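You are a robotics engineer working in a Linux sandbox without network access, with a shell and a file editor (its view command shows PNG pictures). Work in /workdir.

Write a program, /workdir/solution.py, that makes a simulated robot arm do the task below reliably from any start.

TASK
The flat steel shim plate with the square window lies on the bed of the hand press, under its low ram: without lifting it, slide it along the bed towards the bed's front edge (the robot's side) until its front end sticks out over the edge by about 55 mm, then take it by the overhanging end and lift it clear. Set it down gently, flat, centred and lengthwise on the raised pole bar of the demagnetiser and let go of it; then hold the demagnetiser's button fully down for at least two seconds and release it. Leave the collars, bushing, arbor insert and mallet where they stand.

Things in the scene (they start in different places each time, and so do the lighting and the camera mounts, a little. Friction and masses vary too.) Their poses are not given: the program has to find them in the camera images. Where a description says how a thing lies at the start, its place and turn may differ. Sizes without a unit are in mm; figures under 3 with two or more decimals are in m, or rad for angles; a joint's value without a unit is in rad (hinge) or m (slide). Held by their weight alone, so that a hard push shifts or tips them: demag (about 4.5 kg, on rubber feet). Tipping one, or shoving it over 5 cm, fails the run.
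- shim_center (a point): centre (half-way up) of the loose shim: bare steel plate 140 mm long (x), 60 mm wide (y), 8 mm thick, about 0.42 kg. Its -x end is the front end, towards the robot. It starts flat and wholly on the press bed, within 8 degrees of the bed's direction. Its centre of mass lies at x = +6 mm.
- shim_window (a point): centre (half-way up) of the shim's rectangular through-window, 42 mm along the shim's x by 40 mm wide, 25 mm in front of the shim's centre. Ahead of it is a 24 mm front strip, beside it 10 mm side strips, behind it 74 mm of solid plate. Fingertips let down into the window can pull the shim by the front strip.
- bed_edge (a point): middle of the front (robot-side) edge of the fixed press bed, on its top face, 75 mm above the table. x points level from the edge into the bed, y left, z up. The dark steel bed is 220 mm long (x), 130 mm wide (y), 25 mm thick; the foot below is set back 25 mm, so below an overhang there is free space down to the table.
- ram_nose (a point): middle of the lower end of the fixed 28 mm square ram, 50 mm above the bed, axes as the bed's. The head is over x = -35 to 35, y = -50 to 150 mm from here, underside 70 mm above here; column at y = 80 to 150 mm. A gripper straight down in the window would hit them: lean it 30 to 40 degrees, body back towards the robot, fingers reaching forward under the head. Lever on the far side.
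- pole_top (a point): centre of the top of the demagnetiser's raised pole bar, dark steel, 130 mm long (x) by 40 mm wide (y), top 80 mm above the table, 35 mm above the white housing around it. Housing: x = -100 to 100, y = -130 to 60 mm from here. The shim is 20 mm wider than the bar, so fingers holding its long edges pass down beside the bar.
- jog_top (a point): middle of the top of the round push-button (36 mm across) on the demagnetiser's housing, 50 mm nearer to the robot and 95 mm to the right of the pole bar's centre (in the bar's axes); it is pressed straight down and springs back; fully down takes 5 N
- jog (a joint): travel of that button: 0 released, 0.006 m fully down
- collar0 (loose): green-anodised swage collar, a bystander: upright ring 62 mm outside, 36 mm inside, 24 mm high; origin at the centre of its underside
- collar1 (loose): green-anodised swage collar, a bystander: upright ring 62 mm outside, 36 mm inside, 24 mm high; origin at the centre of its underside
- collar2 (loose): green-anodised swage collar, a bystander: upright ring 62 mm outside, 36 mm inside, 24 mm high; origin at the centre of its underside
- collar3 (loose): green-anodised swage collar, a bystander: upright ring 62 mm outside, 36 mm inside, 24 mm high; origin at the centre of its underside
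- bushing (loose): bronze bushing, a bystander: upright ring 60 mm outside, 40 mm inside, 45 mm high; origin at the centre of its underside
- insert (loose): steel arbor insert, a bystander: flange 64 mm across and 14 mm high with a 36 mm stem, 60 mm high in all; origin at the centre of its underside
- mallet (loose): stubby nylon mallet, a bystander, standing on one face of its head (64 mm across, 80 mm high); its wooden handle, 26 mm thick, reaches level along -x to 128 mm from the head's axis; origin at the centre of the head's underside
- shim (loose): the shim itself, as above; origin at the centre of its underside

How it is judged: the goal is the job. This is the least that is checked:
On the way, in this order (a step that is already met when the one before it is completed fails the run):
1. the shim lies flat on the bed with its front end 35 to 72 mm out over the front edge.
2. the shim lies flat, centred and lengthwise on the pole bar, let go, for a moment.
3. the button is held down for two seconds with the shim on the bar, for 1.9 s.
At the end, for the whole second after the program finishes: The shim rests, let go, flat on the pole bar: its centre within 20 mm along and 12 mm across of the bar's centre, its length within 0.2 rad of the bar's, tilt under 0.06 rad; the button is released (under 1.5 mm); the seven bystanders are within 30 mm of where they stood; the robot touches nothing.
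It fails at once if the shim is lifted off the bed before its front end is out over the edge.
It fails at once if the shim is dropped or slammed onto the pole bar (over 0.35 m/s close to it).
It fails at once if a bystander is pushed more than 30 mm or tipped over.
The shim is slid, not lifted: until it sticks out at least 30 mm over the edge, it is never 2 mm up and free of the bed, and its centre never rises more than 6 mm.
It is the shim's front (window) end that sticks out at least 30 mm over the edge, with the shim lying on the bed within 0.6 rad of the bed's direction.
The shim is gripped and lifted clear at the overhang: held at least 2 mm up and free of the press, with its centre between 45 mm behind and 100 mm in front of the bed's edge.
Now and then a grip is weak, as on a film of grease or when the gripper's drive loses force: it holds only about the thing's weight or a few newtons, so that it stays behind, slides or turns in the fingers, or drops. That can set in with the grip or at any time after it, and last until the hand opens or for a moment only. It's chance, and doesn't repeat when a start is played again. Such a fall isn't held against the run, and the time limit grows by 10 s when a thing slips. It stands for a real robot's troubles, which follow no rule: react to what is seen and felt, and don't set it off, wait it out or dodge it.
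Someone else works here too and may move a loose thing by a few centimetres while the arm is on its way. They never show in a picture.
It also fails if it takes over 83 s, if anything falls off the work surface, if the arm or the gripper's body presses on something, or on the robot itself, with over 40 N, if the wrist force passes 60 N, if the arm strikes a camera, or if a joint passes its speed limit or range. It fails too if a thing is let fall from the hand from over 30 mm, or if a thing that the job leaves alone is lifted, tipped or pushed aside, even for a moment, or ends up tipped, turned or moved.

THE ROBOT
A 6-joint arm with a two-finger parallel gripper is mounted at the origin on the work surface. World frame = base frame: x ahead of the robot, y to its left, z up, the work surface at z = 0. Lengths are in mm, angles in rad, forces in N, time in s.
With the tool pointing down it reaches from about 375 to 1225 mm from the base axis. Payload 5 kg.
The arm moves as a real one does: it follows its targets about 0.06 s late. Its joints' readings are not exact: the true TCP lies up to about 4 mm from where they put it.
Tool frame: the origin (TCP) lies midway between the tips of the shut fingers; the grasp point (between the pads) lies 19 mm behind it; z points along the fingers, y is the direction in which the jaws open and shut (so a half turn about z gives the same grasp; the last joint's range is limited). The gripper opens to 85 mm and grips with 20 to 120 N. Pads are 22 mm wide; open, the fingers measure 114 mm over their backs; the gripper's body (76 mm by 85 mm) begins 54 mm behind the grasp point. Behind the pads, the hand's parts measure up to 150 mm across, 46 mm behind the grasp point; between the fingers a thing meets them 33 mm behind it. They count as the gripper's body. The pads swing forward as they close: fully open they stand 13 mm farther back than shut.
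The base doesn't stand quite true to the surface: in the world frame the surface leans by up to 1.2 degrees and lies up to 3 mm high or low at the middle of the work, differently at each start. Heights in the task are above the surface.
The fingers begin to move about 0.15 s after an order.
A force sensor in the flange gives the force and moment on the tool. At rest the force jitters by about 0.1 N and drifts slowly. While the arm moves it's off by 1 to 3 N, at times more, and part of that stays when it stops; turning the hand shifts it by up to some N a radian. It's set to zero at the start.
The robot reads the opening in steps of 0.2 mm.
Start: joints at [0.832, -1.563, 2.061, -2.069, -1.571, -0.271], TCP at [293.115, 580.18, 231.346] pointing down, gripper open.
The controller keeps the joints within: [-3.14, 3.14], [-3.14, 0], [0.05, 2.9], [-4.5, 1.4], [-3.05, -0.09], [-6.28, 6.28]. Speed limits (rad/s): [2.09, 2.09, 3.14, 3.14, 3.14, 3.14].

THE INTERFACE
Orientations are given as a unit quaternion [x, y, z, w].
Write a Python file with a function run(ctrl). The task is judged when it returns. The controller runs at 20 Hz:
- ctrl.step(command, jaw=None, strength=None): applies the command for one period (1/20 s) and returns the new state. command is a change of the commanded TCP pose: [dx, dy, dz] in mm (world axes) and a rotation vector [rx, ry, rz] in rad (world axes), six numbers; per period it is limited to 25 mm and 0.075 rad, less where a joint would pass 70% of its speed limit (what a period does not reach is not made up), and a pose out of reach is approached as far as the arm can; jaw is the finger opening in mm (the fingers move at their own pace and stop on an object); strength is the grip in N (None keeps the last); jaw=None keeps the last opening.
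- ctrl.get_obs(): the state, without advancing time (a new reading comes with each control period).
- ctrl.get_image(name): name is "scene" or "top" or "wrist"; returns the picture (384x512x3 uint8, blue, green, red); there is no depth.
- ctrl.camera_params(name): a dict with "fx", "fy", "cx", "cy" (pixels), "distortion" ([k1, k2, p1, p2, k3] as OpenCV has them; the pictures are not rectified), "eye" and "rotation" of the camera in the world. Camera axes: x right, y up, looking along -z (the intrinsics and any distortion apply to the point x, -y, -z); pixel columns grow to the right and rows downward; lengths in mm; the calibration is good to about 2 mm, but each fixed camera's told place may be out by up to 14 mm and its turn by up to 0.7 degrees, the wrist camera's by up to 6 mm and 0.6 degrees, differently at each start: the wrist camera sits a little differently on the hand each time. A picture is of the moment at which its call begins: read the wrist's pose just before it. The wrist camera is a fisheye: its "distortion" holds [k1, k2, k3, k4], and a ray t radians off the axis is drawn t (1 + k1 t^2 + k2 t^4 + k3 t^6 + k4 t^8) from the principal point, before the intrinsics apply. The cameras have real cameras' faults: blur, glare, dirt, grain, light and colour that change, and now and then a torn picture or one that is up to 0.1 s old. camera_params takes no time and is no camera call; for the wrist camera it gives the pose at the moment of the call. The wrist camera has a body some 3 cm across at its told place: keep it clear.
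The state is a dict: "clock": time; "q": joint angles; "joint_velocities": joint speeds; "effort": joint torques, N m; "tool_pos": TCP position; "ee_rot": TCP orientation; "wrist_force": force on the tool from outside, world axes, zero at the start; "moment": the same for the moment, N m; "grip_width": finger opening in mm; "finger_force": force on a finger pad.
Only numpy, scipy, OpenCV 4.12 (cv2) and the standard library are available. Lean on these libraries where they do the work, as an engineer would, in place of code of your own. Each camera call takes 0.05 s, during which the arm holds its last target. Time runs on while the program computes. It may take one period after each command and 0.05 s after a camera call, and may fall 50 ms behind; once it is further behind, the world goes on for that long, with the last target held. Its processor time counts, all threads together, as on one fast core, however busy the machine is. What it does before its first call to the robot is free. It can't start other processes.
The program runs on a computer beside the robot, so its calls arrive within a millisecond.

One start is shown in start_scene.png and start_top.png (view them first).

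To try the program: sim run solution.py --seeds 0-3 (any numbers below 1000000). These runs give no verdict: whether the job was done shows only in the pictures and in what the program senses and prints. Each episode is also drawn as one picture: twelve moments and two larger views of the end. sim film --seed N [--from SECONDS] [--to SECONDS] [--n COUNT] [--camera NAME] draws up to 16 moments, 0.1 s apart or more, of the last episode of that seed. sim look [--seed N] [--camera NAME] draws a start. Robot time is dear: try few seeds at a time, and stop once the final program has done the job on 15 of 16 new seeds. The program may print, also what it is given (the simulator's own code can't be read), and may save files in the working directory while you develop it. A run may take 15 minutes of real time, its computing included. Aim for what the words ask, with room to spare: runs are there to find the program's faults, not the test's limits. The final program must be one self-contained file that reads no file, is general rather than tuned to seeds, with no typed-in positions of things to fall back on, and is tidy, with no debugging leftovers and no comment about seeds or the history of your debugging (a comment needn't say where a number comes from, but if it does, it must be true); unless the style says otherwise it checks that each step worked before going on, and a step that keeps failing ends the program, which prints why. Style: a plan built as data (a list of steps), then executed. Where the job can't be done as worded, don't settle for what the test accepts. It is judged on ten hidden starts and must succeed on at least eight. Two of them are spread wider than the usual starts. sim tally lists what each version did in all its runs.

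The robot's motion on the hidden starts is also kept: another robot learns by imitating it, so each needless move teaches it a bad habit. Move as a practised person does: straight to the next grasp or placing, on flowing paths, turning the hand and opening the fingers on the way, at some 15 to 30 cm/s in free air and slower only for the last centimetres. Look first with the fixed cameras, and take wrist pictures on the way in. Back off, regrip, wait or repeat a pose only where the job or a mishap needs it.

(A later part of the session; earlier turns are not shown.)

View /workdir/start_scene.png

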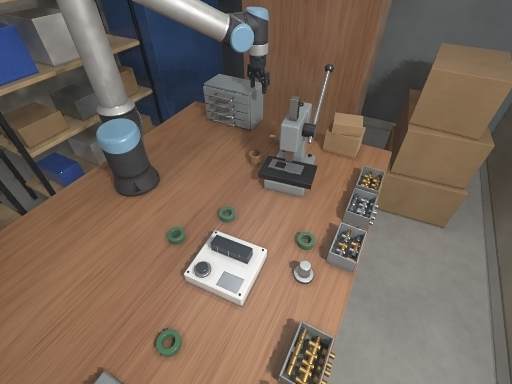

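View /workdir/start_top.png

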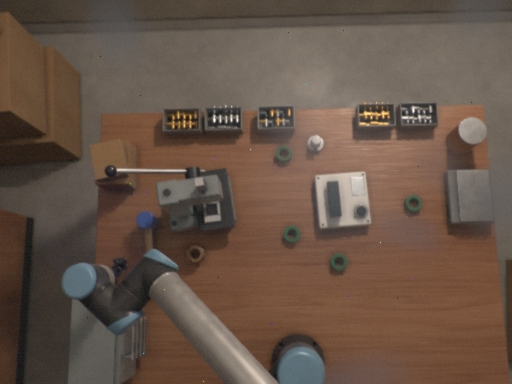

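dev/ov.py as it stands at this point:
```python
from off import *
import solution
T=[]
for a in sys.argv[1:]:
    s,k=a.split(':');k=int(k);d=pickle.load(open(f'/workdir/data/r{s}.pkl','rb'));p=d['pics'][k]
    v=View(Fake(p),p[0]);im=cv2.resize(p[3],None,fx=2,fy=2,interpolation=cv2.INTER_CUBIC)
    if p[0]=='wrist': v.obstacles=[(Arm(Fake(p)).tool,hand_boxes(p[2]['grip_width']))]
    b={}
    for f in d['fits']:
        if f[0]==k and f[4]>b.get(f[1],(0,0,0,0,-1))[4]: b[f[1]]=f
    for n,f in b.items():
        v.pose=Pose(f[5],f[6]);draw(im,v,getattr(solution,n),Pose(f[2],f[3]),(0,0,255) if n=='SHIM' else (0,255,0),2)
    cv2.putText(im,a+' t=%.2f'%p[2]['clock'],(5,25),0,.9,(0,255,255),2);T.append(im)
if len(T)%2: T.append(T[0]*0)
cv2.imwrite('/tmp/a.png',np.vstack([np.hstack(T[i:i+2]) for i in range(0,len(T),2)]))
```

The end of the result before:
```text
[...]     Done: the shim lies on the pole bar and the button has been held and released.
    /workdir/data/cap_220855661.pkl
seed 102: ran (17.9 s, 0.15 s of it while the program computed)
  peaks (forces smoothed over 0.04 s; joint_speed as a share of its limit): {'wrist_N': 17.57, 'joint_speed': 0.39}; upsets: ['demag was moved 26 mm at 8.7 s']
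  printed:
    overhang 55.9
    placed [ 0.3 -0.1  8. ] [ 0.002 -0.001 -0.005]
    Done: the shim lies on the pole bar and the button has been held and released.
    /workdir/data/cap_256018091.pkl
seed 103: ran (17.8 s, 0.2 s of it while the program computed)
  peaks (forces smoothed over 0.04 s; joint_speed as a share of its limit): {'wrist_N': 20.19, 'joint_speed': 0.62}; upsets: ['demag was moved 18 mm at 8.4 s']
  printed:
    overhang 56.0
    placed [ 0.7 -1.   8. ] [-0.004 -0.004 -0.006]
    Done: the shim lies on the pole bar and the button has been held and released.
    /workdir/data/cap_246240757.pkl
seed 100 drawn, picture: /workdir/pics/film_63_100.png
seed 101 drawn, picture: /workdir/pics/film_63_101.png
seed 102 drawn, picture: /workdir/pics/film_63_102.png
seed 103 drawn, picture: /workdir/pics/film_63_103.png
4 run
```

```bash
cd /workdir && cat > dev/sp.py <<'EOF'
import pickle,sys,numpy as np,cv2
W,H=1500,220
ims=[]
for s in sys.argv[1:]:
    d=pickle.load(open(f'/workdir/data/r{s}.pkl','rb'))
    t=np.array([o['clock'] for *_,o in d['log']]);p=np.array([o['tool_pos'] for *_,o in d['log']]);F=np.array([np.linalg.norm(o['wrist_force']) for *_,o in d['log']])
    v=np.linalg.norm(np.diff(p,axis=0),axis=1)/np.diff(t)
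    im=np.full((H,W,3),255,np.uint8);X=lambda t:(np.array(t)*W/19).astype(int)
    for y in (100,200,300): cv2.line(im,(0,H-10-y//2),(W,H-10-y//2),(220,220,220))
    for n,te in d['ev']: cv2.line(im,(int(X(te)),0),(int(X(te)),H),(0,160,0));cv2.putText(im,n[:9],(int(X(te))+2,12),0,.4,(0,100,0))
    for q in d['pics']: cv2.circle(im,(int(X(q[2]['clock'])),H-4),3,(255,0,0),-1)
    cv2.polylines(im,[np.c_[X(t[1:]),H-10-v/2].astype(np.int32)],0,(0,0,0),1)
    cv2.polylines(im,[np.c_[X(t),H-10-F*4].astype(np.int32)],0,(0,0,255),1)
    ims.append(im)
cv2.imwrite('/tmp/sp.png',np.vstack(ims))
EOF
python3 dev/sp.py 100 101 102 103
```

View /tmp/sp.png

View /workdir/pics/film_63_103.png

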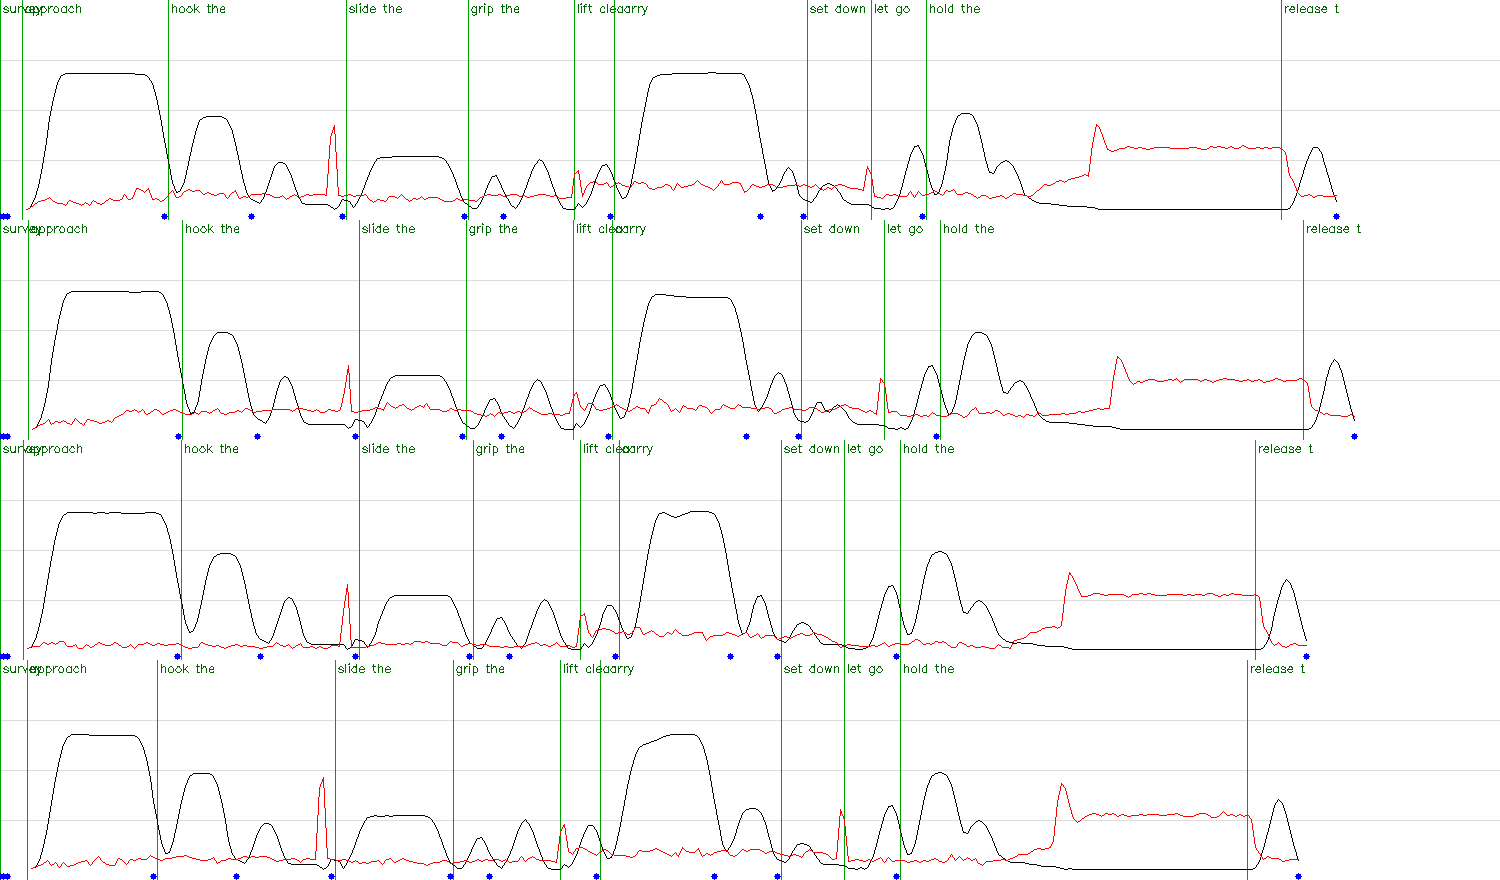

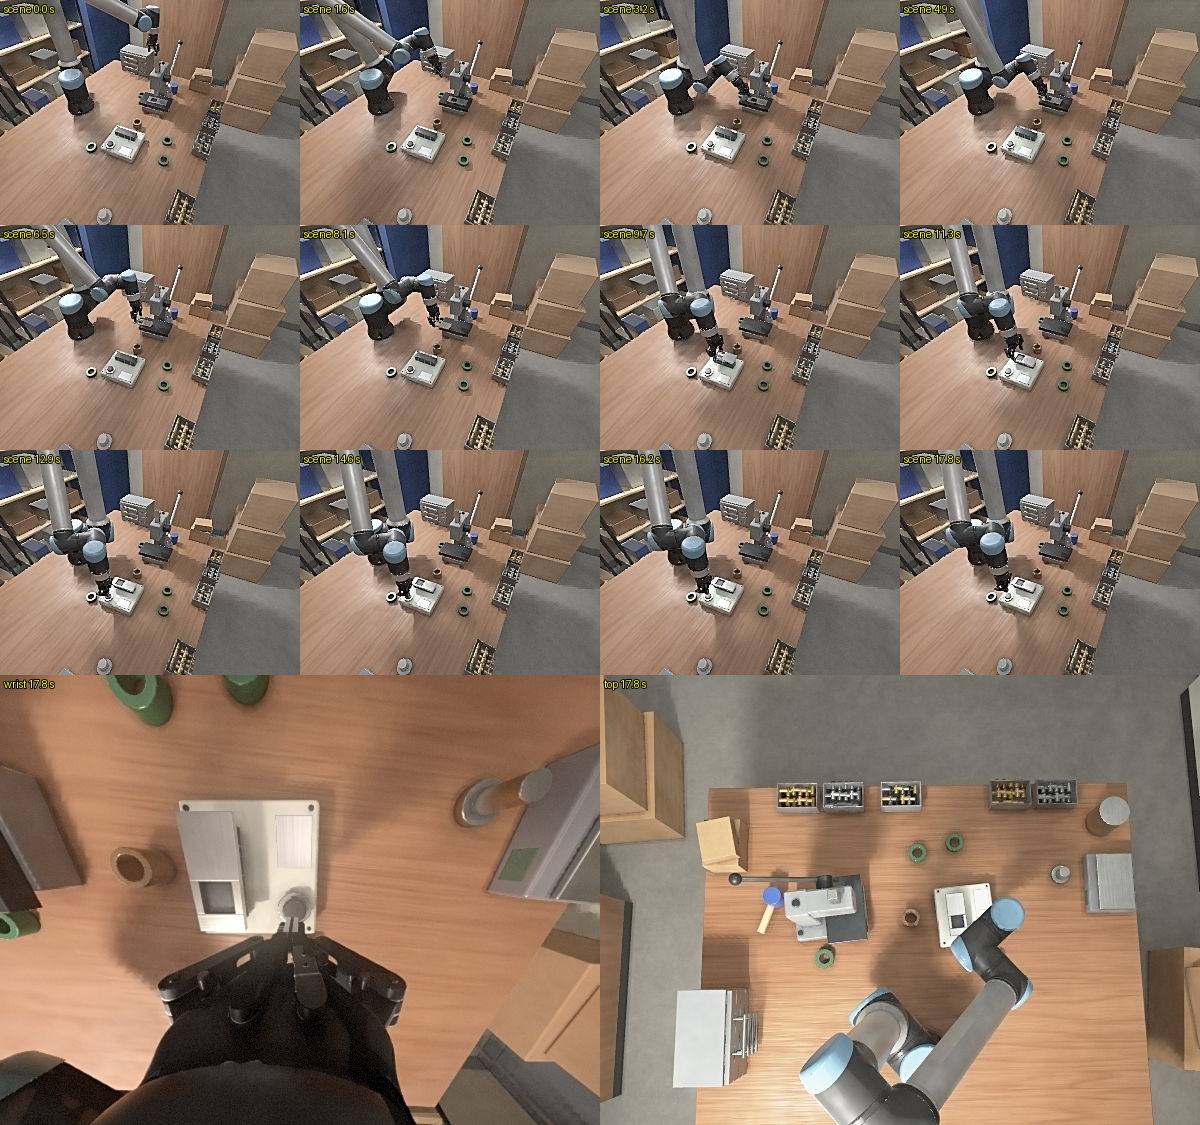

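```bash
cd /workdir && cat > dev/qm.py <<'EOF'
import pickle,glob,numpy as np,re
np.set_printoptions(precision=2,suppress=True,linewidth=200)
for f in sorted(glob.glob('data/r*.pkl'),key=lambda f:int(re.findall(r'\d+',f)[0])):
    d=pickle.load(open(f,'rb'))
    q=np.array([o['q'] for *_,o in d['log']]);t=np.array([o['clock'] for *_,o in d['log']])
    k=q[:,2].argmax();ev=[n for n,te in d['ev'] if te<=t[k]][-1]
    b=[x for x in d['fits'] if x[1]=='PRESS'];b=max(b,key=lambda x:x[4])
    r=np.hypot(*b[2][:2]);yaw=np.arctan2(b[3][1,0],b[3][0,0]);az=np.arctan2(b[2][1],b[2][0])
    print(f,'r %.0f az %.2f yaw %.2f'%(r,az,yaw),'q at max q3',q[k],ev,'min',q.min(0),'max',q.max(0))
EOF
python3 dev/qm.py
```

```text
data/r0.pkl r 478 az 0.41 yaw -0.15 q at max q3 [ 0.14 -1.59  2.72 -3.35 -1.75  0.24] hook the window min [-1.04 -1.94  2.06 -3.76 -1.76 -0.84] max [ 0.83 -1.27  2.72 -2.07 -1.44  0.28]
data/r1.pkl r 541 az 0.62 yaw 0.13 q at max q3 [-0.25 -1.88  2.66 -2.49 -1.51 -0.34] save the shim min [-0.96 -1.95  2.06 -3.47 -1.7  -0.96] max [ 0.83 -1.33  2.66 -2.07 -1.51  0.21]
data/r2.pkl r 576 az 0.34 yaw -0.12 q at max q3 [ 0.11 -1.5   2.54 -3.21 -1.71  0.2 ] hook the window min [-0.8  -1.77  2.06 -3.58 -1.72 -0.65] max [ 0.83 -1.23  2.54 -2.07 -1.51  0.24]
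data/r3.pkl r 487 az 0.20 yaw 0.02 q at max q3 [-0.26 -1.72  2.73 -3.14 -1.41 -0.24] hook the window min [-0.84 -2.05  2.06 -3.49 -1.57 -0.84] max [ 0.83 -1.41  2.73 -2.07 -1.41 -0.19]
data/r4.pkl r 589 az 0.50 yaw -0.13 q at max q3 [ 0.32 -1.49  2.51 -3.16 -1.83  0.38] hook the window min [-0.69 -1.73  2.06 -3.51 -1.85 -0.68] max [ 0.83 -1.23  2.51 -2.07 -1.48  0.45]
data/r5.pkl r 556 az 0.33 yaw -0.07 q at max q3 [-0.66 -1.73  2.65 -2.62 -1.47 -0.54] let go min [-0.81 -1.83  2.06 -3.42 -1.63 -0.7 ] max [ 0.83 -1.34  2.65 -2.07 -1.47  0.13]
data/r6.pkl r 455 az 0.32 yaw -0.04 q at max q3 [-0.11 -1.62  2.81 -3.47 -1.53 -0.04] hook the window min [-1.07 -2.11  2.06 -3.86 -1.59 -1.2 ] max [ 0.83 -1.27  2.81 -2.07 -1.45 -0.02]
data/r7.pkl r 564 az 0.52 yaw -0.08 q at max q3 [-0.34 -1.73  2.56 -2.56 -1.52 -0.26] carry min [-0.93 -1.76  2.06 -3.43 -1.82 -0.84] max [ 0.83 -1.3   2.56 -2.07 -1.48  0.36]
data/r8.pkl r 550 az 0.48 yaw 0.08 q at max q3 [ 0.16 -1.52  2.63 -3.34 -1.63  0.07] hook the window min [-0.88 -1.81  2.06 -3.73 -1.68 -0.78] max [ 0.83 -1.2   2.63 -2.07 -1.55  0.14]
data/r9.pkl r 524 az 0.49 yaw 0.08 q at max q3 [ 0.2  -1.52  2.66 -3.37 -1.65  0.1 ] hook the window min [-0.93 -1.85  2.06 -3.66 -1.65 -0.75] max [ 0.83 -1.27  2.66 -2.07 -1.48  0.12]
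data/r10.pkl r 548 az 0.49 yaw -0.11 q at max q3 [ 0.21 -1.41  2.6  -3.44 -1.79  0.27] hook the window min [-0.62 -1.77  2.06 -3.55 -1.79 -0.55] max [ 0.83 -1.29  2.6  -2.07 -1.49  0.43]
data/r11.pkl r 549 az 0.52 yaw -0.14 q at max q3 [-0.74 -1.77  2.67 -2.61 -1.46 -0.74] let go min [-0.85 -1.89  2.06 -3.41 -1.85 -0.86] max [ 0.83 -1.3   2.67 -2.07 -1.46  0.43]
data/r12.pkl r 535 az 0.75 yaw -0.10 q at max q3 [-0.08 -1.8   2.63 -2.57 -1.56 -0.01] carry min [-0.74 -1.8   2.06 -3.41 -1.99 -0.75] max [ 0.83 -1.32  2.63 -2.07 -1.47  0.65]
data/r13.pkl r 550 az 0.49 yaw -0.07 q at max q3 [-0.41 -1.79  2.61 -2.54 -1.5  -0.44] carry min [-0.92 -1.79  2.06 -3.37 -1.79 -1.04] max [ 0.83 -1.33  2.61 -2.07 -1.43  0.34]
data/r14.pkl r 481 az 0.18 yaw 0.11 q at max q3 [-0.33 -1.63  2.78 -3.36 -1.29 -0.35] hook the window min [-0.85 -2.1   2.06 -3.69 -1.57 -0.67] max [ 0.83 -1.33  2.78 -2.07 -1.28 -0.24]
data/r15.pkl r 586 az 0.38 yaw -0.15 q at max q3 [-0.62 -1.66  2.59 -2.61 -1.45 -0.74] let go min [-0.72 -1.76  2.06 -3.52 -1.74 -0.85] max [ 0.83 -1.25  2.59 -2.07 -1.45  0.28]
data/r16.pkl r 613 az 0.36 yaw -0.05 q at max q3 [ 0.1  -1.48  2.5  -3.19 -1.66  0.12] hook the window min [-0.7  -1.74  2.06 -3.54 -1.67 -0.78] max [ 0.83 -1.22  2.5  -2.07 -1.47  0.17]
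data/r17.pkl r 595 az 0.40 yaw -0.05 q at max q3 [ 0.17 -1.65  2.52 -2.91 -1.66  0.19] hook the window min [-0.83 -1.75  2.06 -3.42 -1.67 -0.87] max [ 0.83 -1.27  2.52 -2.07 -1.44  0.19]
data/r100.pkl r 609 az 0.43 yaw -0.14 q at max q3 [-0.82 -1.68  2.59 -2.6  -1.46 -0.73] let go min [-0.92 -1.77  2.06 -3.63 -1.82 -0.83] max [ 0.83 -1.16  2.59 -2.07 -1.46  0.41]
data/r101.pkl r 600 az 0.38 yaw 0.03 q at max q3 [ 0.08 -1.63  2.53 -2.98 -1.58  0.02] hook the window min [-0.78 -1.75  2.06 -3.5  -1.69 -0.85] max [ 0.83 -1.24  2.53 -2.07 -1.46  0.26]
data/r102.pkl r 556 az 0.32 yaw -0.06 q at max q3 [ 0.02 -1.53  2.61 -3.28 -1.62  0.07] hook the window min [-0.58 -1.79  2.06 -3.65 -1.73 -0.52] max [ 0.83 -1.24  2.61 -2.07 -1.5   0.36]
data/r103.pkl r 454 az 0.57 yaw 0.10 q at max q3 [ 0.18 -1.5   2.81 -3.63 -1.62  0.05] hook the window min [-0.84 -2.04  2.06 -3.87 -1.7  -0.93] max [ 0.83 -1.26  2.81 -2.07 -1.44  0.28]
```

```bash
cd /workdir && md5sum solution.py && sim run solution.py --seeds 104-109
```

```text
63edbcd3bbf4ccbef7418b123cc59ae9  solution.py
seed 104: ran (17.71 s, 0.21 s of it while the program computed)
  peaks (forces smoothed over 0.04 s; joint_speed as a share of its limit): {'wrist_N': 18.74, 'joint_speed': 0.35}
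  printed:
    Done: the shim lies on the pole bar and the button has been held and released.
seed 105: ran (17.62 s, 0.22 s of it while the program computed)
  peaks (forces smoothed over 0.04 s; joint_speed as a share of its limit): {'wrist_N': 19.11, 'joint_speed': 0.31}; upsets: ['demag was moved 29 mm at 8.7 s']
  printed:
    Done: the shim lies on the pole bar and the button has been held and released.
seed 106: ran (18.64 s, 0.14 s of it while the program computed)
  peaks (forces smoothed over 0.04 s; joint_speed as a share of its limit): {'wrist_N': 16.19, 'joint_speed': 0.44}
  printed:
    Done: the shim lies on the pole bar and the button has been held and released.
seed 107: ran (17.47 s, 0.22 s of it while the program computed)
  peaks (forces smoothed over 0.04 s; joint_speed as a share of its limit): {'wrist_N': 19.94, 'joint_speed': 0.46}
  printed:
    Done: the shim lies on the pole bar and the button has been held and released.
seed 108: ran (17.58 s, 0.13 s of it while the program computed)
  peaks (forces smoothed over 0.04 s; joint_speed as a share of its limit): {'wrist_N': 23.23, 'joint_speed': 0.39}; upsets: ['demag was moved 27 mm at 8.4 s']
  printed:
    Done: the shim lies on the pole bar and the button has been held and released.
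seed 109: ran (18.58 s, 0.13 s of it while the program computed)
  peaks (forces smoothed over 0.04 s; joint_speed as a share of its limit): {'wrist_N': 16.36, 'joint_speed': 0.36}
  printed:
    Done: the shim lies on the pole bar and the button has been held and released.
seed 104 drawn, picture: /workdir/pics/film_69_104.png
seed 105 drawn, picture: /workdir/pics/film_69_105.png
seed 106 drawn, picture: /workdir/pics/film_69_106.png
seed 107 drawn, picture: /workdir/pics/film_69_107.png
seed 108 drawn, picture: /workdir/pics/film_69_108.png
seed 109 drawn, picture: /workdir/pics/film_69_109.png
6 run
```

```bash
cd /workdir && sim run solution.py --seeds 110-115
```

```text
seed 110: ran (18.12 s, 0.17 s of it while the program computed)
  peaks (forces smoothed over 0.04 s; joint_speed as a share of its limit): {'wrist_N': 19.04, 'joint_speed': 0.32}
  printed:
    Done: the shim lies on the pole bar and the button has been held and released.
seed 111: ran (18.59 s, 0.24 s of it while the program computed)
  peaks (forces smoothed over 0.04 s; joint_speed as a share of its limit): {'wrist_N': 17.93, 'joint_speed': 0.41}
  printed:
    Done: the shim lies on the pole bar and the button has been held and released.
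seed 112: ran (17.62 s, 0.22 s of it while the program computed)
  peaks (forces smoothed over 0.04 s; joint_speed as a share of its limit): {'wrist_N': 16.39, 'joint_speed': 0.34}
  printed:
    Done: the shim lies on the pole bar and the button has been held and released.
seed 113: ran (17.88 s, 0.23 s of it while the program computed)
  peaks (forces smoothed over 0.04 s; joint_speed as a share of its limit): {'wrist_N': 23.2, 'joint_speed': 0.34}
  printed:
    Done: the shim lies on the pole bar and the button has been held and released.
seed 114: ran (18.17 s, 0.12 s of it while the program computed)
  peaks (forces smoothed over 0.04 s; joint_speed as a share of its limit): {'wrist_N': 19.16, 'joint_speed': 0.49}
  printed:
    Done: the shim lies on the pole bar and the button has been held and released.
seed 115: ran (17.52 s, 0.12 s of it while the program computed)
  peaks (forces smoothed over 0.04 s; joint_speed as a share of its limit): {'wrist_N': 23.28, 'joint_speed': 0.51}
  printed:
    Done: the shim lies on the pole bar and the button has been held and released.
seed 110 drawn, picture: /workdir/pics/film_75_110.png
seed 111 drawn, picture: /workdir/pics/film_75_111.png
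seed 112 drawn, picture: /workdir/pics/film_75_112.png
seed 113 drawn, picture: /workdir/pics/film_75_113.png
seed 114 drawn, picture: /workdir/pics/film_75_114.png
seed 115 drawn, picture: /workdir/pics/film_75_115.png
6 run
```

```bash
cd /workdir && python3 - <<'EOF'
import cv2,glob,numpy as np
t=[]
for s in range(100,116):
    im=cv2.imread(glob.glob(f'pics/film_*_{s}.png')[0])
    c=im[675+70:675+330,120:420].copy()
    c=cv2.resize(c,None,fx=1.3,fy=1.3);cv2.putText(c,str(s),(4,20),0,.7,(0,255,255),2);t.append(c)
cv2.imwrite('/tmp/ends.png',np.vstack([np.hstack(t[i:i+4]) for i in range(0,16,4)]))
EOF
sim tally; md5sum solution.py; sim film --seed 113 --from 3 --to 17 --n 16 --camera wrist
```

View /tmp/ends.png

```text
version 1, dev/cap.py: 2 runs, on seeds 0-1; peak wrist force 0 N, highest fall 0 mm, largest shift of a thing to be left alone 0 mm
version 2, dev/cap.py: 22 runs, on seeds 2-23; peak wrist force 0 N, highest fall 0 mm, largest shift of a thing to be left alone 0 mm
version 3, dev/exp1.py: 4 runs, on seeds 0-3; peak wrist force 6 N, highest fall 0 mm, largest shift of a thing to be left alone 0 mm
version 4, dev/wrap.py: 4 runs, on seeds 0-3; peak wrist force 37 N, highest fall 0 mm, largest shift of a thing to be left alone 0 mm
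version 5, dev/wrap.py: 18 runs, on seeds 4-17,100-103; peak wrist force 31 N, highest fall 1 mm, largest shift of a thing to be left alone 0 mm
version 6, dev/fault.py: 13 runs, on seeds 0-9; peak wrist force 49 N, highest fall 82 mm, largest shift of a thing to be left alone 3 mm
version 7, solution.py as it stands: 12 runs, on seeds 104-115; peak wrist force 23 N, highest fall 0 mm, largest shift of a thing to be left alone 0 mm
63edbcd3bbf4ccbef7418b123cc59ae9  solution.py
picture: /workdir/pics/part_4_113.png
```

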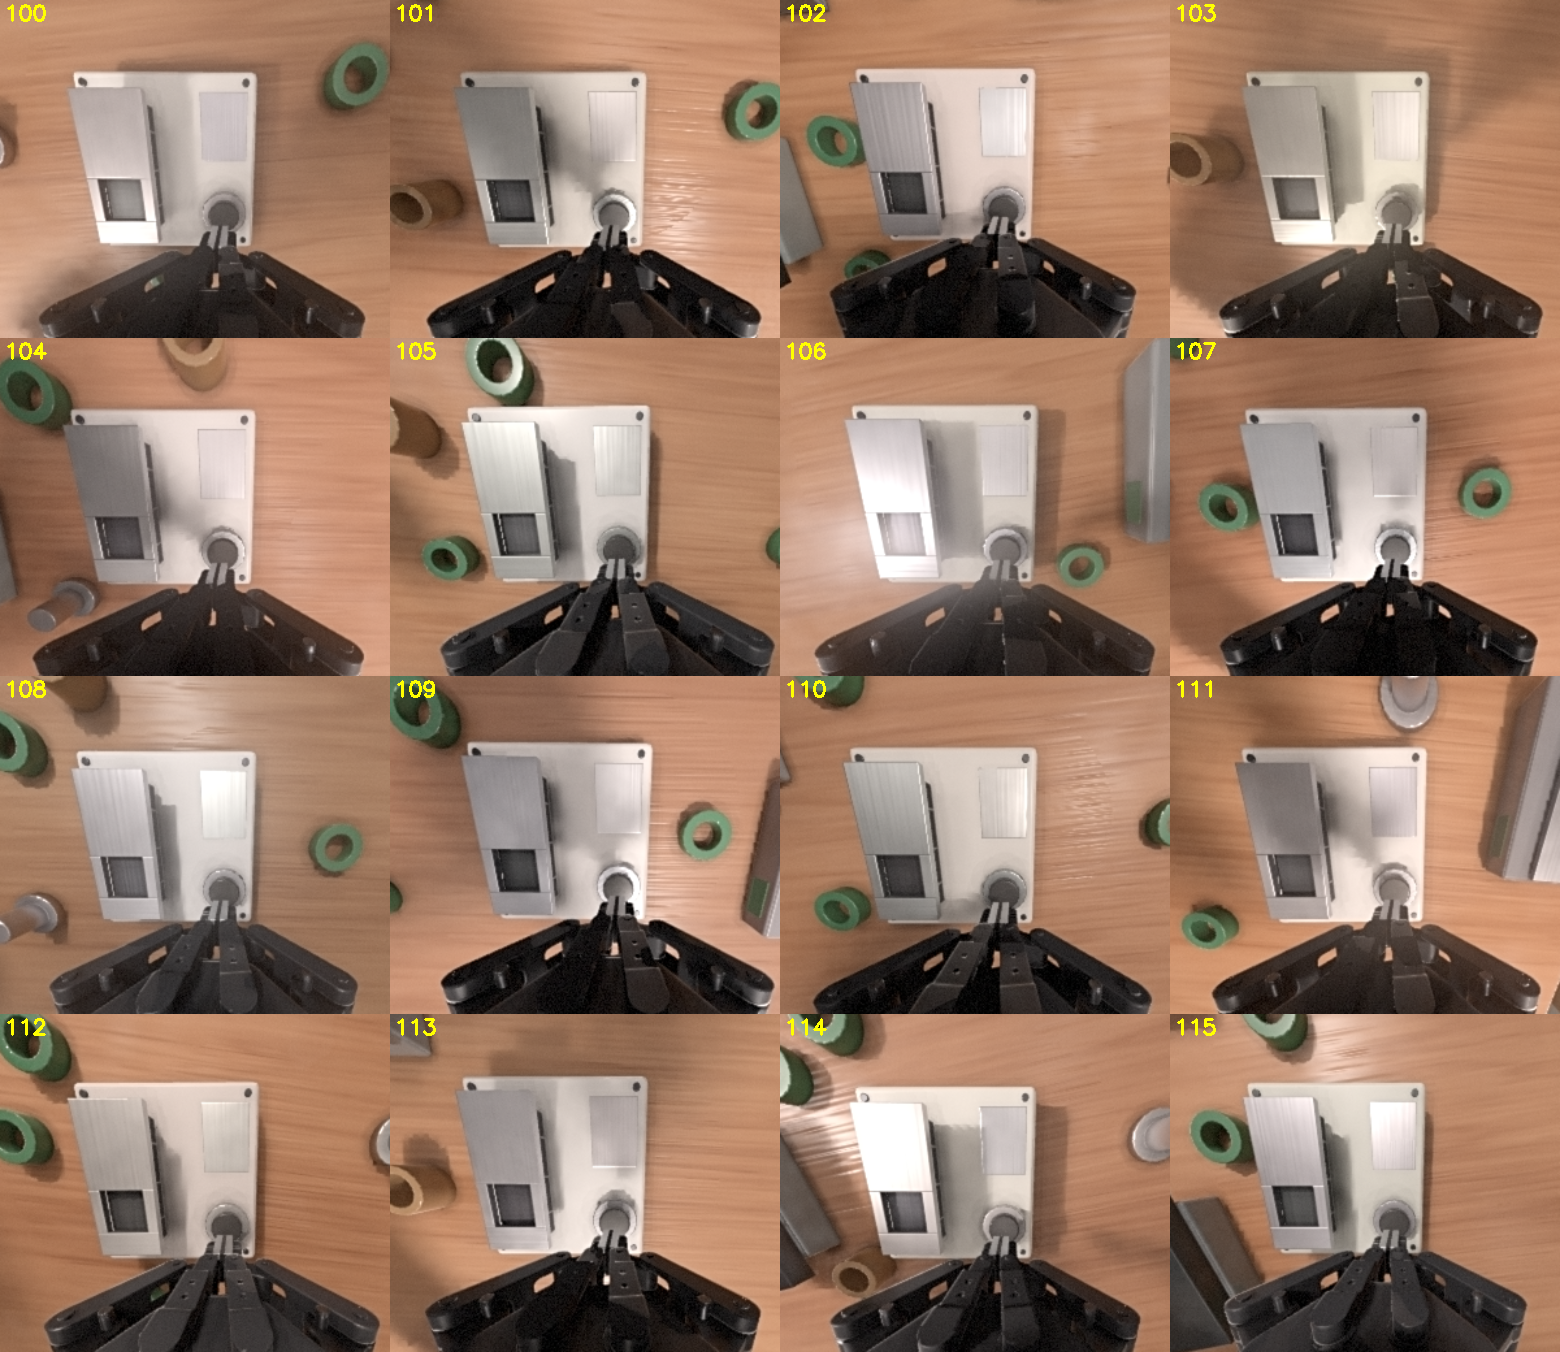

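View /workdir/pics/part_4_113.png

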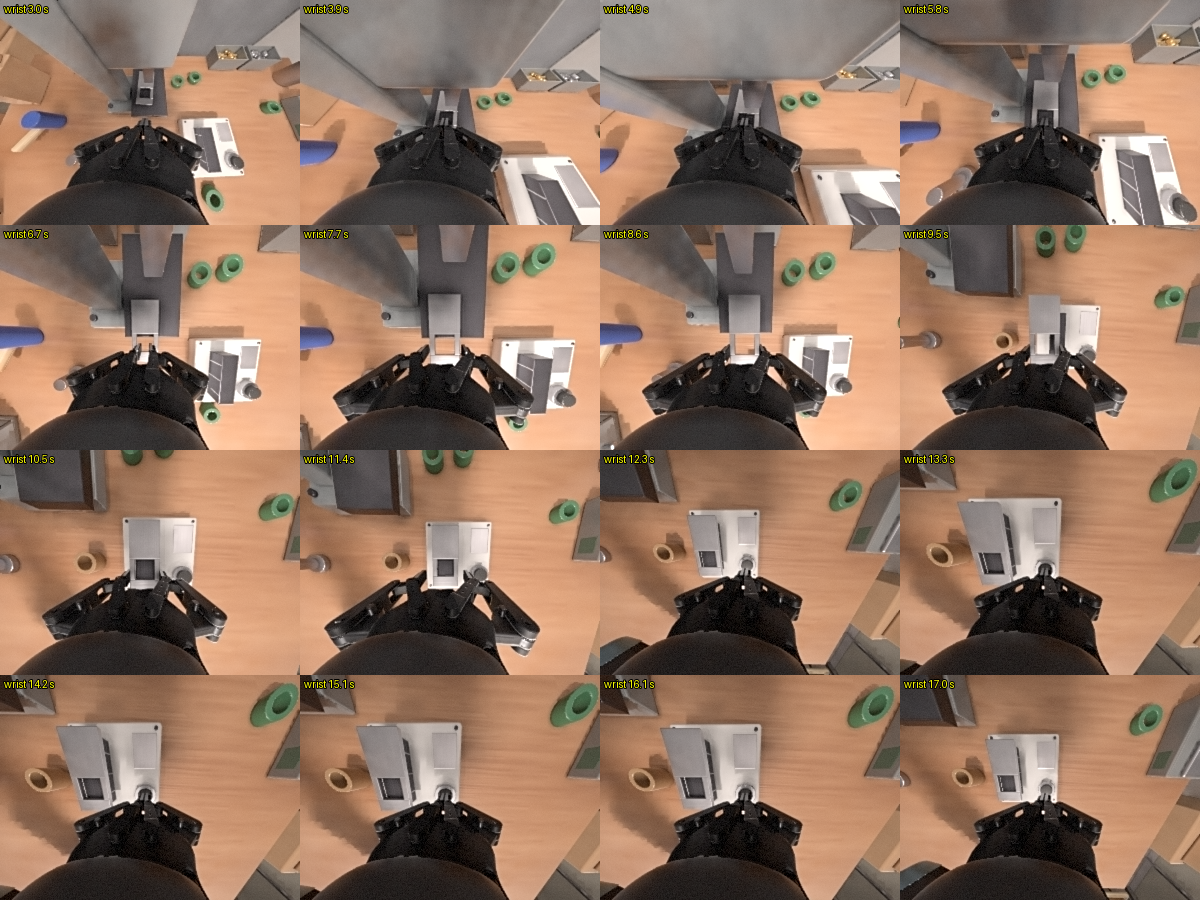

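```bash
cd /workdir && python3 - <<'EOF'
import pickle,numpy as np,solution as S
d=pickle.load(open('data/r103.pkl','rb'))
class C:
    def __init__(s,p): s.p=p
    def get_obs(s): return s.p[2]
    def camera_params(s,n): return s.p[1]
    def get_image(s,n): return s.p[3]
    def step(s,*a,**k): return s.p[2]
def last(n):
    f=[x for x in d['fits'] if x[1]==n];k=f[-1][0];b=max((x for x in f if x[0]==k),key=lambda x:x[4]);return S.Pose(b[2],b[3])
j=S.Job(C(d['pics'][-1]));j.bed,j.pole,j.shim=last('PRESS'),last('DEMAG'),last('SHIM')
v=j.look();r=S.bystanders(j,v);g=S.pose_astride(j,6)
print(r.round(),g.pos.round(),S.room_for_hand(j,g,r),j.find_tumbled_shim(v,j.shim)[1])
EOF
grep -n -i -E "seed|debug|open\(|pickle|print" solution.py; md5sum solution.py; rm -rf __pycache__
```

```text
[[ 427. -223.   11.]
 [ 421.  -76.   11.]
 [ 427. -217.   21.]
 [ 427.  -94.   21.]
 [ 433. -220.   42.]
 [ 433. -109.   42.]
 [ 469.   29.   42.]] [ 478. -115.   67.] 251.65067421095463 0.7219300558177214
1073:                print(f"Giving up: '{step.name}' failed {TRIES} times, last because {mishap}.")
1075:            print(f"'{step.name}' failed because {mishap}; going on with '{step.on_mishap}'.")
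1077:    print("Done: the shim lies on the pole bar and the button has been held and released.")
63edbcd3bbf4ccbef7418b123cc59ae9  solution.py
```

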